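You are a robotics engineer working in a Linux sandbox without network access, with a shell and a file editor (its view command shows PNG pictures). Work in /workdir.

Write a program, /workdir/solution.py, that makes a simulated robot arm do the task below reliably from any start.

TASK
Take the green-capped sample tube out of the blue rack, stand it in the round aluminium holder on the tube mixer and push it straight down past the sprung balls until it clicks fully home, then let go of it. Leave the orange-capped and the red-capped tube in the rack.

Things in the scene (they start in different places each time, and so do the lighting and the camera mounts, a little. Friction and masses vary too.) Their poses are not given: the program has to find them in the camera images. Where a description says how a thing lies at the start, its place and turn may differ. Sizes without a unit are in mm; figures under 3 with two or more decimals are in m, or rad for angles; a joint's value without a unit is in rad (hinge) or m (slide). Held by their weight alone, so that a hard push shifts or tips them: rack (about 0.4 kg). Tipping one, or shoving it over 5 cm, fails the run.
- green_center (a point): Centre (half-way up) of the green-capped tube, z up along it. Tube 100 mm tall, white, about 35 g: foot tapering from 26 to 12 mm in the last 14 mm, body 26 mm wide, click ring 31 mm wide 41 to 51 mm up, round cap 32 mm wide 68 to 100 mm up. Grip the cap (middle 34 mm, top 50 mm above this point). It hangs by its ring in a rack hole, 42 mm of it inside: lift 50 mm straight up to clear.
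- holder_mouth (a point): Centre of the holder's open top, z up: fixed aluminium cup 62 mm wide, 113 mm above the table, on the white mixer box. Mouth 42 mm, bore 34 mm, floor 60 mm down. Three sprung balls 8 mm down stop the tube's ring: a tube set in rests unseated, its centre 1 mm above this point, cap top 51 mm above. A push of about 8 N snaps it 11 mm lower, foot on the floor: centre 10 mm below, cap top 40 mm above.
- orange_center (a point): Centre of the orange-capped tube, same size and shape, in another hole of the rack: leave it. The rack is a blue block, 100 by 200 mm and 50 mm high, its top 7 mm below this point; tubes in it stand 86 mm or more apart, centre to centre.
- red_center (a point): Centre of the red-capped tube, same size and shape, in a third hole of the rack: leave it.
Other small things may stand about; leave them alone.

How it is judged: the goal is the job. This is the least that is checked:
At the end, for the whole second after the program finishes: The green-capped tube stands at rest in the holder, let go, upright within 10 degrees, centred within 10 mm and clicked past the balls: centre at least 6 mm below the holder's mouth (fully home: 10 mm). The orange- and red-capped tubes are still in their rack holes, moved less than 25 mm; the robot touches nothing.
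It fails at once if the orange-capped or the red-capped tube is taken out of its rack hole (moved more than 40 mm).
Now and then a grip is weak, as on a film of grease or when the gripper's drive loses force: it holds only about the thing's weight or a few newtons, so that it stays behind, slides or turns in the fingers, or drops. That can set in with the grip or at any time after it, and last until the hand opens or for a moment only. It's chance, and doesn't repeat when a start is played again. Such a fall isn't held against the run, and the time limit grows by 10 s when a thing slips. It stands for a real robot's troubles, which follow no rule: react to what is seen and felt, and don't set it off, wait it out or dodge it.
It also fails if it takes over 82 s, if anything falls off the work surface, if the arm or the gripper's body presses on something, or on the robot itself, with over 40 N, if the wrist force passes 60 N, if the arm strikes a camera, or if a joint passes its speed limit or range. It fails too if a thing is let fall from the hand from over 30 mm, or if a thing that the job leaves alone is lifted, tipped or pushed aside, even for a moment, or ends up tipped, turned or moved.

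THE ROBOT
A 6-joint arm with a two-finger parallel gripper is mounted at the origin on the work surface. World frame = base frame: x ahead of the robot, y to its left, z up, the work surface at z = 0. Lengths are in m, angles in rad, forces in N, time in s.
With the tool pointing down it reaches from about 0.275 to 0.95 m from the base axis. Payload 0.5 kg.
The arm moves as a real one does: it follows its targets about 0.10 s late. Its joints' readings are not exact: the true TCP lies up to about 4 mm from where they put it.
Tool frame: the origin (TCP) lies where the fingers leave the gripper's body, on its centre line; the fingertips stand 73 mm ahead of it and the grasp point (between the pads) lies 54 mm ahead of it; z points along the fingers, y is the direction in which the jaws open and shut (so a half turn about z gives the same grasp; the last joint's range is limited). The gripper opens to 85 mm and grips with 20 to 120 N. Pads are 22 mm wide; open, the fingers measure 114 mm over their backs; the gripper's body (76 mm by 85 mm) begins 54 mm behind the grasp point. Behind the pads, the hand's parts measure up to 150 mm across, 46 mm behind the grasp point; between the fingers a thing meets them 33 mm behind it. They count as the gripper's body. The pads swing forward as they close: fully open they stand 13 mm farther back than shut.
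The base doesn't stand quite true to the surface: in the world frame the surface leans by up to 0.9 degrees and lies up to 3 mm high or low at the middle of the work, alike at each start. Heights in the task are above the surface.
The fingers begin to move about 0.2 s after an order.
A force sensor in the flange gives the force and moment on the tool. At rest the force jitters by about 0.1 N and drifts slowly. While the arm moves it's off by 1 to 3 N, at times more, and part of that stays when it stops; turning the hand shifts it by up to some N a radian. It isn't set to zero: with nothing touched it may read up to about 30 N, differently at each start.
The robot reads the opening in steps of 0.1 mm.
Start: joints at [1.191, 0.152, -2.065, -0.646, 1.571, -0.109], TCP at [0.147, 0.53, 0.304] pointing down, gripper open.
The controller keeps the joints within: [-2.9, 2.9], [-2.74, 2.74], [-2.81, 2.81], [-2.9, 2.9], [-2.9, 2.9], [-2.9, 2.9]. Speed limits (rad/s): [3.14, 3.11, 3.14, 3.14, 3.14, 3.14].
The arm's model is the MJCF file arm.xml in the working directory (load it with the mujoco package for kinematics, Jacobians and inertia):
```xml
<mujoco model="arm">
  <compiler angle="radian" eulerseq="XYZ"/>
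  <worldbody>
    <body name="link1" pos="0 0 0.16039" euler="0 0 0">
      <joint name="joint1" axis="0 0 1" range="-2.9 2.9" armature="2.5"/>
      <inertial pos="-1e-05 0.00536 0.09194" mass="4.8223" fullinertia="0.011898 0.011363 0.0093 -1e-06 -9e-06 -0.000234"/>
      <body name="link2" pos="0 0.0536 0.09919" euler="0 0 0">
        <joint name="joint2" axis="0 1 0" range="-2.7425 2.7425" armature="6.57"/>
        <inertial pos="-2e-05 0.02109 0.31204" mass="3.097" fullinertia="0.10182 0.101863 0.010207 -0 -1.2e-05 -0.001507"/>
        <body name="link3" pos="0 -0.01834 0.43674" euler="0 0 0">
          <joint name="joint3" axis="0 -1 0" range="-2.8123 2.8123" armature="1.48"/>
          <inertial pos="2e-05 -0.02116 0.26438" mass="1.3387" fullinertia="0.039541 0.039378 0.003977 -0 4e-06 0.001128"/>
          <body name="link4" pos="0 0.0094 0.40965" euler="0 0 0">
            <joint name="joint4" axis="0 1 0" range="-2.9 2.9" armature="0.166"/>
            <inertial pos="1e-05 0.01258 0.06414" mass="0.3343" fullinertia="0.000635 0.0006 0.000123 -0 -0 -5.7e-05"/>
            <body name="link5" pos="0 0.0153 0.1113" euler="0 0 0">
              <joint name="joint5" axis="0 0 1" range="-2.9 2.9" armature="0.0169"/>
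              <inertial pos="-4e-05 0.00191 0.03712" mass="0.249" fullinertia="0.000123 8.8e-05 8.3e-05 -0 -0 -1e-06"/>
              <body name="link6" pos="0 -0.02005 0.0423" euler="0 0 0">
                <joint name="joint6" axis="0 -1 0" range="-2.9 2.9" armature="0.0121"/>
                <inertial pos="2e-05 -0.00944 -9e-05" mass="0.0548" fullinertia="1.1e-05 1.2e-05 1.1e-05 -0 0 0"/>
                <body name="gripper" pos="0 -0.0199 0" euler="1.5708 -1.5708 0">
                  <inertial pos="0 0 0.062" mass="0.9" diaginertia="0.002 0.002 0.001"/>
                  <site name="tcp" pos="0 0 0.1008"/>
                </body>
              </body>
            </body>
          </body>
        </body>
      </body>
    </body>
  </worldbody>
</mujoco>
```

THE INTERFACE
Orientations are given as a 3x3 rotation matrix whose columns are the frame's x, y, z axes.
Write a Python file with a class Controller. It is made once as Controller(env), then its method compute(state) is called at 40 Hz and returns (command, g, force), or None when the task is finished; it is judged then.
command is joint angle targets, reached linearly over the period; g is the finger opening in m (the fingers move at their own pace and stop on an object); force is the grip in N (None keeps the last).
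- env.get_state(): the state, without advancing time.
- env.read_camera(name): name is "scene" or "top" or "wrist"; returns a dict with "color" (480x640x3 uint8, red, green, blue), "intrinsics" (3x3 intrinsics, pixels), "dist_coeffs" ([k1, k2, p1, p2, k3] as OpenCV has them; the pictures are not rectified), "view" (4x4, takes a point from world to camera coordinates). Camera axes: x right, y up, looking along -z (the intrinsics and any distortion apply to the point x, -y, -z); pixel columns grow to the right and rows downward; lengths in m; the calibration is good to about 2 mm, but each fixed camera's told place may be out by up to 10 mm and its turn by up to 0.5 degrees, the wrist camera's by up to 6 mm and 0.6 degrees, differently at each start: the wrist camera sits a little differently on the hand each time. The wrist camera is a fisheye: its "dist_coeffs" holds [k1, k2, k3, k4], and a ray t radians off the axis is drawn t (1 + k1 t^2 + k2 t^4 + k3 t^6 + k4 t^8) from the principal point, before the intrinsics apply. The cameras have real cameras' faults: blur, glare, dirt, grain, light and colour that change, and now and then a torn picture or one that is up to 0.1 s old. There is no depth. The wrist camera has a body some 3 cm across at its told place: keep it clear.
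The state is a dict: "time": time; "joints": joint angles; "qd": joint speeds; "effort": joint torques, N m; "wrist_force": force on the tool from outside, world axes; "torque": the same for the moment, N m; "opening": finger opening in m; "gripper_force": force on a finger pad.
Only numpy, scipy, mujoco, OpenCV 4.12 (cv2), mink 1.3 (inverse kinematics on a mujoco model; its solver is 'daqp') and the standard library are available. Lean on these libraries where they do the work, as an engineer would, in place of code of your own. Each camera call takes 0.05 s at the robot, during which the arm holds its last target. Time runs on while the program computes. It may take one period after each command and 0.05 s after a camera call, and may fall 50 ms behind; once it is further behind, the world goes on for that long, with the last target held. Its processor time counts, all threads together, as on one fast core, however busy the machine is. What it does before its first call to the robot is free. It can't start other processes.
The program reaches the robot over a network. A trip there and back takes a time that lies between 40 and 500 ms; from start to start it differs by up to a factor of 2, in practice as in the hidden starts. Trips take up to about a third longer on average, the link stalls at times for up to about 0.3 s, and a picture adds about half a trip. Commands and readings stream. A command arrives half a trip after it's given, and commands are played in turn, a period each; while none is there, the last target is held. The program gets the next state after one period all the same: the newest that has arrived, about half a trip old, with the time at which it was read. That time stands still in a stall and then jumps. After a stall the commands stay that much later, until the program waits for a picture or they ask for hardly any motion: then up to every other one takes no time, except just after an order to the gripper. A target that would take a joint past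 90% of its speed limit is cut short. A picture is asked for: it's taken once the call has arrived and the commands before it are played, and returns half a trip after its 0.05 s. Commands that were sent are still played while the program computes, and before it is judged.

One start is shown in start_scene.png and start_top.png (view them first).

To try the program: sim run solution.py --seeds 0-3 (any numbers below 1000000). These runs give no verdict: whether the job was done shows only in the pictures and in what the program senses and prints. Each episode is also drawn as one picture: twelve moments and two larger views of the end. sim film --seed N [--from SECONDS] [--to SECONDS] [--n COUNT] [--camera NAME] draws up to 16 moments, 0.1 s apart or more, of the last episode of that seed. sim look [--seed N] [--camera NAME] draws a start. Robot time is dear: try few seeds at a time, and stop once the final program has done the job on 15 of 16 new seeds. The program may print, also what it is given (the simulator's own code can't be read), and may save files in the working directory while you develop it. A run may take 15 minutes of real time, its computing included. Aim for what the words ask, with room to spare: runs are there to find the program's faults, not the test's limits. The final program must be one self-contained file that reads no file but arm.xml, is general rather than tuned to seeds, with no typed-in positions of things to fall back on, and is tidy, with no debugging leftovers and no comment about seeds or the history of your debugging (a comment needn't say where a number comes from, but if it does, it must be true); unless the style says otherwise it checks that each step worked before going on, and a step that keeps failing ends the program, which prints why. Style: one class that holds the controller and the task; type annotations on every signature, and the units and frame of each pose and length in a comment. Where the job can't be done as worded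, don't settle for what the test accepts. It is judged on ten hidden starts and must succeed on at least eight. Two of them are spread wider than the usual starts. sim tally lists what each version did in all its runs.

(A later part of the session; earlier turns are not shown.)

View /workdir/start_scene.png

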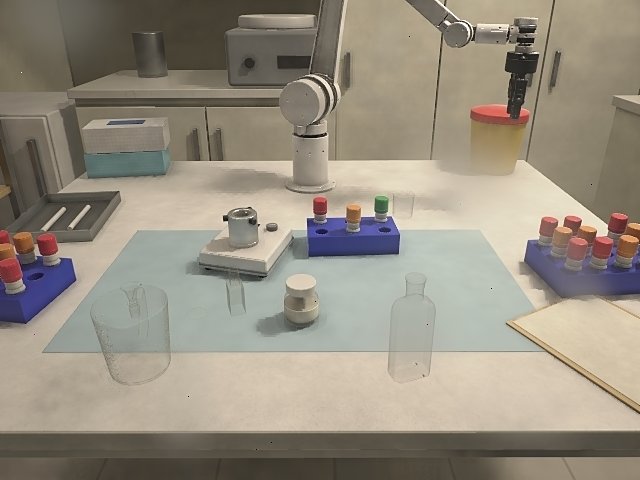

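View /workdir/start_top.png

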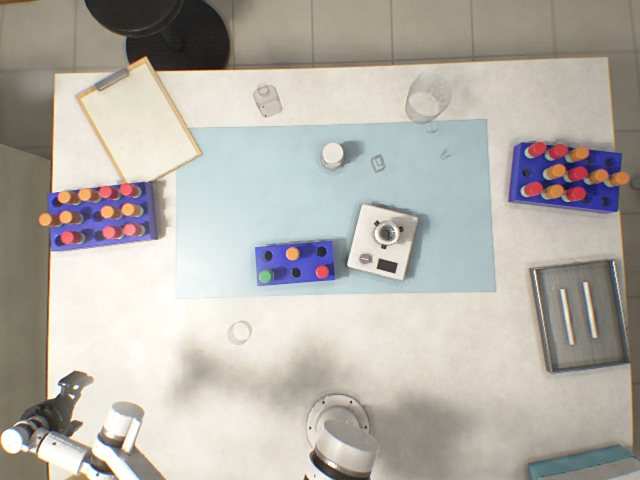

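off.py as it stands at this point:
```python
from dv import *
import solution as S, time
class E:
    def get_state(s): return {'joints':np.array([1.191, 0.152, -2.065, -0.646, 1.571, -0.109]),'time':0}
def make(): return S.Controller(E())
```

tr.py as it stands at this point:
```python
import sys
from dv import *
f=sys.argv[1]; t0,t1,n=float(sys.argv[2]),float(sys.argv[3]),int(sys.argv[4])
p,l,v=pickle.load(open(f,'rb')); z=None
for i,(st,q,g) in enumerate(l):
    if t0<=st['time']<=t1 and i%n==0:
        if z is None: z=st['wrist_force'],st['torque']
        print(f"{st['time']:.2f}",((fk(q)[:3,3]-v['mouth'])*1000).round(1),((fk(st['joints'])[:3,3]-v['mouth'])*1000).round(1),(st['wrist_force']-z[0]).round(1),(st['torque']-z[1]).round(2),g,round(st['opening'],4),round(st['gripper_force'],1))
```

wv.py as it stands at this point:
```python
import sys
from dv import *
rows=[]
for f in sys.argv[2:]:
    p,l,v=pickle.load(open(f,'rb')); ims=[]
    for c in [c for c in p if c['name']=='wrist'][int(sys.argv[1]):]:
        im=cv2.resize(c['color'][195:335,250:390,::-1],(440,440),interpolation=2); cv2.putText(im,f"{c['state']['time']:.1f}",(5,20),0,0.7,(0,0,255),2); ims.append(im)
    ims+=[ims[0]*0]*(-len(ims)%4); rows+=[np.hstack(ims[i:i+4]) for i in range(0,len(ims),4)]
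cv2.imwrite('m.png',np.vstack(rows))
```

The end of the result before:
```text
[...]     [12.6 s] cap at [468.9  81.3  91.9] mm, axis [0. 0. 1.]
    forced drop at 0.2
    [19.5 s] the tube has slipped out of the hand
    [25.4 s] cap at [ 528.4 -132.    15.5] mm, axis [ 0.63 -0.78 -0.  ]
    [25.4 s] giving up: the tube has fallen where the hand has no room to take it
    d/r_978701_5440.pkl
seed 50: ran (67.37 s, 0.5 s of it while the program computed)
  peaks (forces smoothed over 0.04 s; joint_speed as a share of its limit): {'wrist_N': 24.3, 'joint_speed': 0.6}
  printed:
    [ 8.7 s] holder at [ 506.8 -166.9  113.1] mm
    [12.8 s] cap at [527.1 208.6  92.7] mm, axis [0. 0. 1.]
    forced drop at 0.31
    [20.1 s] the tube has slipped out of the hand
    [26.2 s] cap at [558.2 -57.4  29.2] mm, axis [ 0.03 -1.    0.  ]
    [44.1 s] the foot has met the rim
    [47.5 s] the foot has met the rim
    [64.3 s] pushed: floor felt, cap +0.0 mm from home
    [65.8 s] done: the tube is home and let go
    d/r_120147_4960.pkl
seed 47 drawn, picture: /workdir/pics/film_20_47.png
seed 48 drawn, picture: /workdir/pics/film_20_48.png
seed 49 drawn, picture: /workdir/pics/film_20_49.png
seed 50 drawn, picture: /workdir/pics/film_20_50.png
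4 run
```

```bash
cd /workdir; cat > vis5.py <<'E'
from off import *
import sys
c=make(); rows=[]
for f,t in [a.split(':') for a in sys.argv[1:]]:
    p,l,v=pickle.load(open(f,'rb')); W=[c.corrected(q,v['camera_error']) for q in p if q['name']=='wrist' and q['state']['time']<float(t)+0.1][-2:]
    ctr=(c.eye(W[0])+c.eye(W[1]))/2; ctr[2]=v['table']+0.016
    ims=[np.uint8(c.sample(P,c.grid(ctr,0.2,0.0008))[...,::-1]).copy() for P in W]
    m=ims[0]//2
    for P,col in ((v['fixtures'],(255,128,0)),(v['clutter'],(0,0,255))):
        for q in P: cv2.circle(m,tuple((((q-ctr)[:2]+0.2)/0.0008).astype(int)[::-1].tolist()),2,col,-1)
    rows.append(np.hstack(ims+[m]))
cv2.imwrite('m.png',np.vstack(rows))
E
python vis5.py d/r_58266_5860.pkl:40.1 d/r_237844_5530.pkl:26.2 d/r_978701_5440.pkl:25.4 d/r_120147_4960.pkl:26.2;  python tr.py d/r_58266_5860.pkl 12.5 24 10 | cut -c1-150;  python tr.py d/r_120147_4960.pkl 26 64 28 | cut -c1-150; cp m.png m2.png; python wv.py 8 d/r_120147_4960.pkl
```

View /workdir/m2.png

View /workdir/m.png

```text
12.56 [  7.  526.4  97.9] [ -3.8 534.5 100.9] [0. 0. 0.] [0. 0. 0.] 0.054 0.0539 0.0
12.82 [  7.  526.4  80.2] [  6.3 527.9  99.1] [-2.4  0.3 -1. ] [0.07 0.1  0.01] 0.054 0.0539 0.0
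13.07 [  7.  526.4  60.9] [  8.4 527.7  89.1] [-2.9 -0.7 -0.4] [0.04 0.08 0.  ] 0.054 0.0539 0.0
13.32 [  7.  526.4  42.4] [  7.2 526.5  65.8] [-2.9 -0.4 -0.3] [0.03 0.09 0.  ] 0.054 0.0539 0.0
13.57 [  7.  526.4  39.6] [  7.  526.4  46.6] [-2.5  0.1 -0.7] [ 0.04  0.09 -0.  ] 0.054 0.0539 0.0
13.82 [  7.  526.4  39.6] [  6.8 526.3  38.9] [-2.2 -0.4 -0.5] [0.04 0.09 0.01] 0.0 0.0539 0.0
14.07 [  7.  526.4  39.6] [  6.8 526.3  38.9] [-2.1 -0.4 -0.6] [0.03 0.08 0.  ] 0.0 0.0539 0.0
14.32 [  7.  526.4  39.9] [  6.8 526.3  38.9] [-2.3 -0.6  0.4] [-0.04  0.13 -0.01] 0.0 0.031 24.6
14.57 [  7.  526.4  51.3] [  6.8 526.3  38.9] [-2.2 -0.  -0.9] [0.13 0.13 0.  ] 0.0 0.0319 3.2
14.82 [  7.  526.4  66.1] [  6.1 526.   45. ] [-2.7  0.2 -1.2] [0.07 0.12 0.  ] 0.0 0.0319 1.3
15.07 [  7.  526.4  80.8] [  5.5 525.7  60.4] [-2.1 -0.4 -1.2] [0.05 0.1  0.01] 0.0 0.0306 24.8
15.32 [  7.  526.4  89.6] [  6.5 526.1  76.4] [-2.5 -0.3 -2. ] [-0.02  0.22 -0.  ] 0.0 0.0306 24.8
15.57 [  7.  526.4  97.7] [  7.3 526.5  89.5] [-2.5 -0.4 -1. ] [ 0.04  0.11 -0.  ] 0.0 0.0306 24.8
15.82 [  7.  526.4 133.6] [  6.4 526.1  91. ] [-1.9 -0.5 -3. ] [0.04 0.09 0.01] 0.0 0.0306 24.8
16.07 [  7.  526.4 168.6] [  7.2 526.4 123.5] [-2.  -0.  -1.6] [ 0.06  0.1  -0.  ] 0.0 0.0306 24.8
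16.32 [  7.  526.4 174. ] [  7.2 526.4 161.9] [-1.8  0.4 -2.1] [0.06 0.1  0.01] 0.0 0.0306 24.8
16.57 [  7.  526.4 174. ] [  7.2 526.5 175.8] [-1.8 -0.4 -1.6] [0.05 0.09 0.01] 0.0 0.0306 24.8
17.17 [  7.  526.4 173.8] [  7.2 526.4 175.8] [-1.8 -0.4 -2.1] [0.05 0.09 0.  ] 0.0 0.0306 24.8
17.43 [  7.  526.4 148. ] [  7.2 526.5 174.5] [-1.9 -0.2 -1.7] [0.04 0.1  0.01] 0.0 0.0306 24.8
17.68 [  7.  526.4 116.3] [  7.9 526.8 158.7] [-2.2  0.1 -0.5] [ 0.03  0.08 -0.  ] 0.0 0.0306 24.8
17.93 [  7.  526.3 114.2] [  6.6 526.2 120.5] [-3.4  0.  -1.8] [ 0.04  0.09 -0.  ] 0.0 0.0306 24.8
18.18 [  7.  526.3 107. ] [  6.8 526.2 113. ] [-2.1 -0.3 -1.2] [0.03 0.09 0.  ] 0.0 0.0306 24.8
18.42 [  7.  526.2 104.6] [  7.4 526.6 110.8] [-2.   0.2 -1.6] [ 0.06  0.09 -0.  ] 0.0 0.0306 24.8
18.67 [  7.  526.2  98.9] [  7.  526.4 105.6] [-2.  -0.2 -0.9] [0.04 0.08 0.01] 0.0 0.0306 24.8
18.93 [  7.1 526.1  94.5] [  6.9 526.3  99.9] [-2.2 -0.6 -1. ] [ 0.03  0.09 -0.01] 0.0 0.0306 24.8
19.18 [  7.1 526.1  89.8] [  7.1 526.4  96.4] [-2.4 -0.3 -0.9] [0.06 0.11 0.  ] 0.0 0.0306 24.8
19.43 [  7.1 526.   84.6] [  7.1 525.9  90.5] [-2.4 -0.4 -1.6] [ 0.04  0.11 -0.01] 0.0 0.0306 24.8
19.68 [  7.1 525.9  80.2] [  7.2 525.9  86.2] [-2.1  0.4 -1. ] [0.04 0.08 0.  ] 0.0 0.0306 24.8
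19.93 [  7.1 525.9  75.1] [  7.1 525.9  81.3] [-1.9  0.1 -0.9] [0.05 0.08 0.01] 0.0 0.0306 24.8
20.18 [  7.2 525.8  70.4] [  7.  525.9  76.2] [-2.7 -0.1 -0.6] [0.02 0.23 0.01] 0.0 0.0306 24.8
20.43 [  7.2 525.8  65.5] [  7.1 525.9  71.7] [-3.1 -0.3 -0.7] [ 0.01  0.26 -0.01] 0.0 0.0306 24.8
20.67 [  7.2 525.7  60.6] [  7.1 525.9  66.7] [-2.2 -0.8 -0.9] [0.02 0.22 0.  ] 0.0 0.0306 24.8
20.93 [  7.2 525.6  55.8] [  7.3 525.6  61.9] [-2.6 -0.4 -0.1] [ 0.08  0.26 -0.01] 0.0 0.0306 24.8
21.18 [  7.2 525.6  51. ] [  7.2 525.6  57. ] [-2.8 -0.1 -0.7] [0.11 0.26 0.01] 0.0 0.0306 24.8
21.43 [  7.2 525.5  48.2] [  7.2 525.6  52.2] [-2.9  0.2 -1.1] [ 0.12  0.26 -0.  ] 0.0 0.0306 24.8
21.68 [  7.2 525.5  48.2] [  7.5 525.7  48.8] [-3.8  0.1  4. ] [0.07 0.45 0.  ] 0.054 0.0306 25.2
21.92 [  7.2 525.5  48.2] [  7.5 525.7  48.8] [-3.7  0.2  3.4] [ 0.06  0.44 -0.  ] 0.054 0.0306 25.2
22.18 [  7.2 525.5  48.6] [  7.3 525.3  47.9] [-2.1  0.1 -0.9] [0.05 0.09 0.  ] 0.054 0.0539 0.0
22.43 [  7.2 525.5  91.6] [  7.3 525.3  47.9] [-1.9 -0.1 -0.8] [0.05 0.09 0.  ] 0.054 0.0539 0.0
22.68 [  7.2 525.5 150.7] [  3.4 523.6  65.5] [-2.  -0.6 -3.3] [ 0.05  0.11 -0.  ] 0.054 0.0539 0.0
22.93 [  7.3 525.5 159.9] [  5.  524.2 130.4] [-3.   0.  -1.6] [0.06 0.09 0.  ] 0.054 0.0539 0.0
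23.17 [  7.3 525.5 168.7] [  6.2 524.8 156.7] [-1.8 -0.8 -1.4] [ 0.04  0.1  -0.01] 0.054 0.0539 0.0
23.43 [  7.2 525.5 169.7] [  6.8 525.1 163.2] [-2.5 -0.5 -1.9] [ 0.05  0.11 -0.  ] 0.054 0.0539 0.0
23.68 [  7.2 525.5 169.7] [  7.4 525.3 169.9] [-1.9 -0.7 -1.7] [0.04 0.1  0.  ] 0.054 0.0539 0.0
26.39 [ -5.1 174.  102. ] [ -5.2 174.  101.9] [0. 0. 0.] [0. 0. 0.] 0.054 0.0539 0.0
27.08 [ 28.8 132.  119.8] [  1.1 169.3 106.1] [-0.8 -0.7 -0.2] [ 0.01  0.05 -0.02] 0.054 0.0539 0.0
27.78 [ 51.8  92.8 138.4] [ 43.1 112.1 134.2] [-4.9 -2.9  1.7] [-0.3   0.19  0.01] 0.054 0.0539 0.0
28.49 [51.8 92.8 55.1] [ 54.2  92.8 114.2] [-4.1 -4.7  0.2] [-0.4   0.21  0.07] 0.054 0.0539 0.0
29.19 [51.8 92.8 46.7] [52.3 92.8 53.1] [-4.1 -4.8  0.4] [-0.39  0.2   0.07] 0.054 0.0539 0.0
29.89 [51.8 92.8 37.7] [52.  92.8 45.1] [-4.2 -4.4  0.9] [-0.38  0.22  0.05] 0.054 0.0539 0.0
30.58 [51.8 92.8 27.2] [51.9 92.9 33.3] [-4.4 -5.1  0.5] [-0.39  0.2   0.06] 0.054 0.0539 0.0
31.29 [51.8 92.8 15.7] [51.8 92.9 22.1] [-4.  -4.8 -0. ] [-0.38  0.19  0.06] 0.054 0.0539 0.0
31.98 [51.8 92.8  5.5] [51.9 92.9 12.4] [-4.5 -5.   1.1] [-0.39  0.21  0.07] 0.054 0.0539 0.0
32.67 [51.8 92.8 -5.2] [51.8 92.6  1.3] [-4.2 -5.  -0.2] [-0.4   0.2   0.07] 0.054 0.0539 0.0
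33.39 [ 51.8  92.8 -16.2] [51.7 92.7 -9.7] [-4.1 -5.2  0.8] [-0.41  0.2   0.08] 0.054 0.0539 0.0
34.09 [ 51.8  92.8 -21.6] [ 51.3  92.8 -20.6] [-4.  -4.9  0.5] [-0.38  0.22  0.06] 0.054 0.0539 0.0
34.78 [ 51.8  92.8 -21.6] [ 51.2  92.8 -22.2] [-4.4 -4.9  0.2] [-0.4   0.21  0.06] 0.0 0.0307 0.1
35.49 [51.8 92.8 10.8] [ 51.5  92.8 -16. ] [-4.6 -5.3 -0.6] [-0.41  0.17  0.05] 0.0 0.0267 22.7
36.19 [51.8 92.8 43.2] [51.6 92.7 26.3] [-3.3 -5.4 -0.3] [-0.41  0.15  0.07] 0.0 0.0267 22.7
36.89 [ 51.8  92.8 146.8] [51.9 92.6 87. ] [-3.8 -3.6 -0.7] [-0.41  0.15  0.07] 0.0 0.0267 22.7
37.59 [ 51.8  92.8 176.4] [ 52.3  92.5 178. ] [-4.1 -4.6  0.1] [-0.39  0.17  0.06] 0.0 0.0267 22.7
38.77 [ 42.1  87.  155.3] [ 51.8  92.8 176.2] [-3.5 -4.6  0.2] [-0.41  0.17  0.06] 0.0 0.0267 22.7
39.48 [ 14.2  65.5 123.6] [ 28.3  78.8 135.6] [-2.7 -4.4  0.6] [-0.22  0.   -0.05] 0.0 0.0267 22.7
40.18 [ 23.1  54.  128.9] [ 11.4  58.5 122.7] [-2.6 -3.1  1.6] [ 0.07 -0.18 -0.15] 0.0 0.0267 22.8
40.88 [ 29.8  54.8 130.7] [ 28.9  55.1 129.7] [-4.7 -2.8  2.1] [ 0.24 -0.11 -0.11] 0.0 0.0267 22.8
42.08 [ 29.9  54.7 113.7] [ 29.7  54.8 130.6] [-4.4 -2.9  1.9] [ 0.25 -0.11 -0.15] 0.0 0.0267 22.8
42.77 [ 29.9  54.7 104.9] [ 30.2  54.8 110.3] [-4.  -3.3  2.2] [ 0.24 -0.09 -0.11] 0.0 0.0267 22.8
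43.48 [29.9 54.7 98. ] [ 30.   54.8 103. ] [-3.9 -2.9  2.5] [ 0.24 -0.07 -0.12] 0.0 0.0267 22.8
44.18 [29.9 54.7 95.6] [30.7 54.6 95.3] [-5.  -1.3 13.4] [-1.41  1.07 -0.42] 0.0 0.0267 23.5
44.88 [ 29.9  54.7 114.5] [ 27.3  55.  101.7] [-4.  -3.4  1.5] [ 0.28 -0.14 -0.12] 0.0 0.0267 22.8
45.58 [ 24.2  44.2 110.5] [ 29.9  54.8 114.3] [-3.9 -3.6  1.5] [ 0.26 -0.14 -0.09] 0.0 0.0267 22.8
46.28 [ 24.2  44.2 104.4] [ 24.5  44.3 110.1] [-4.3 -3.4  2.9] [ 0.23 -0.09 -0.11] 0.0 0.0267 22.8
46.98 [24.2 44.2 96.3] [ 24.1  44.2 100.9] [-4.3 -3.4  2.9] [ 0.23 -0.06 -0.1 ] 0.0 0.0267 22.8
47.68 [24.2 44.2 99. ] [25.4 43.8 95.5] [-6.2 -0.8 18.4] [-2.22  1.68 -0.68] 0.0 0.0267 23.8
48.38 [ 24.2  44.2 114.5] [ 23.3  44.2 110.8] [-4.1 -4.2  2.5] [ 0.23 -0.12 -0.1 ] 0.0 0.0267 22.8
49.08 [ 33.5  61.5 111.2] [ 24.1  44.2 114.4] [-4.8 -3.9  1.6] [ 0.26 -0.14 -0.1 ] 0.0 0.0267 22.8
49.78 [ 35.6  65.3 104.9] [ 35.7  65.3 110.5] [-4.4 -3.7  2.3] [ 0.24 -0.1  -0.08] 0.0 0.0267 22.8
50.48 [35.6 65.3 97.9] [ 35.9  65.2 102.5] [-3.9 -3.5  2.6] [ 0.25 -0.1  -0.11] 0.0 0.0267 22.8
51.18 [35.6 65.3 89.6] [35.6 65.3 94.6] [-4.3 -3.4  2.8] [ 0.24 -0.07 -0.11] 0.0 0.0267 22.8
51.88 [34.6 63.4 82.5] [35.6 65.3 86.8] [-4.4 -3.6  1.9] [ 0.25 -0.08 -0.11] 0.0 0.0267 22.8
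52.58 [32.4 59.4 73.7] [34.2 63.2 79.5] [-3.9 -3.4  2.4] [ 0.22 -0.11 -0.07] 0.0 0.0267 22.9
53.28 [30.1 55.2 64.5] [31.7 57.9 70.3] [-3.5 -0.8  4.3] [ 0.11  0.01 -0.17] 0.0 0.0262 23.0
53.98 [29.9 54.7 63.5] [29.9 54.8 63.5] [-2.7  0.   5. ] [ 0.18 -0.03 -0.15] 0.054 0.0258 23.1
54.68 [38.7 70.9 68.4] [29.  54.1 62.8] [-4.2 -3.2  2.7] [ 0.18 -0.07 -0.14] 0.054 0.0539 0.0
55.38 [52.9 97.2 90.9] [50.8 93.  75.1] [-4.5 -3.3  1.9] [ 0.2  -0.08 -0.09] 0.054 0.0539 0.0
56.01 [ 49.9  93.1 155. ] [ 52.8  97.4 126.3] [-3.5 -3.4  0.5] [ 0.19 -0.11 -0.1 ] 0.054 0.0539 0.0
56.78 [  7.7  20.1 141. ] [ 31.1  66.8 144.1] [-3.5 -1.8  1. ] [ 0.21 -0.19 -0.16] 0.054 0.0539 0.0
57.48 [ -0.   0. 159.] [  3.1   4.2 160.8] [ 1.9 -0.7  1.1] [ 0.02 -0.04  0.02] 0.054 0.0539 0.0
58.17 [ -0.    0.  104.7] [  0.    0.2 138.2] [1.5 0.2 0.3] [ 0.07 -0.04  0.02] 0.054 0.0539 0.0
58.88 [-0.  0. 95.] [-0.2  0.1 94.3] [1.  0.6 0.5] [ 0.06 -0.04  0.02] 0.0 0.0539 0.0
59.58 [-0.   0.  91.4] [-0.1  0.1 94.4] [1.4 0.9 1.1] [ 0.14 -0.07  0.02] 0.0 0.0307 24.7
60.28 [-0.   0.  88.7] [ 0.8 -0.3 92.9] [-3.2  1.3  6.6] [0.26 0.83 0.04] 0.0 0.0307 25.2
60.97 [-0.   0.  86.1] [ 0.9 -0.3 90.3] [-1.5  2.2  6.6] [0.34 0.56 0.03] 0.0 0.0307 25.2
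61.68 [-0.   0.  80.6] [ 0.2  0.  83.8] [0.7 1.1 0.3] [0.28 0.1  0.02] 0.0 0.0307 25.5
62.38 [-0.   0.  83.3] [ 2.2 -0.8 83.1] [-5.1  7.5 22.2] [1.63 1.22 0.05] 0.054 0.0307 27.4
63.08 [-0.   0.  90.5] [ 0.  -0.1 81.8] [1.6 0.9 0.3] [ 0.05 -0.07 -0.  ] 0.054 0.0539 0.0
63.78 [-0.  0. 95.] [-0.7  0.2 95. ] [ 1.1 -0.2  0.1] [ 0.02 -0.04  0.04] 0.054 0.0539 0.0
```

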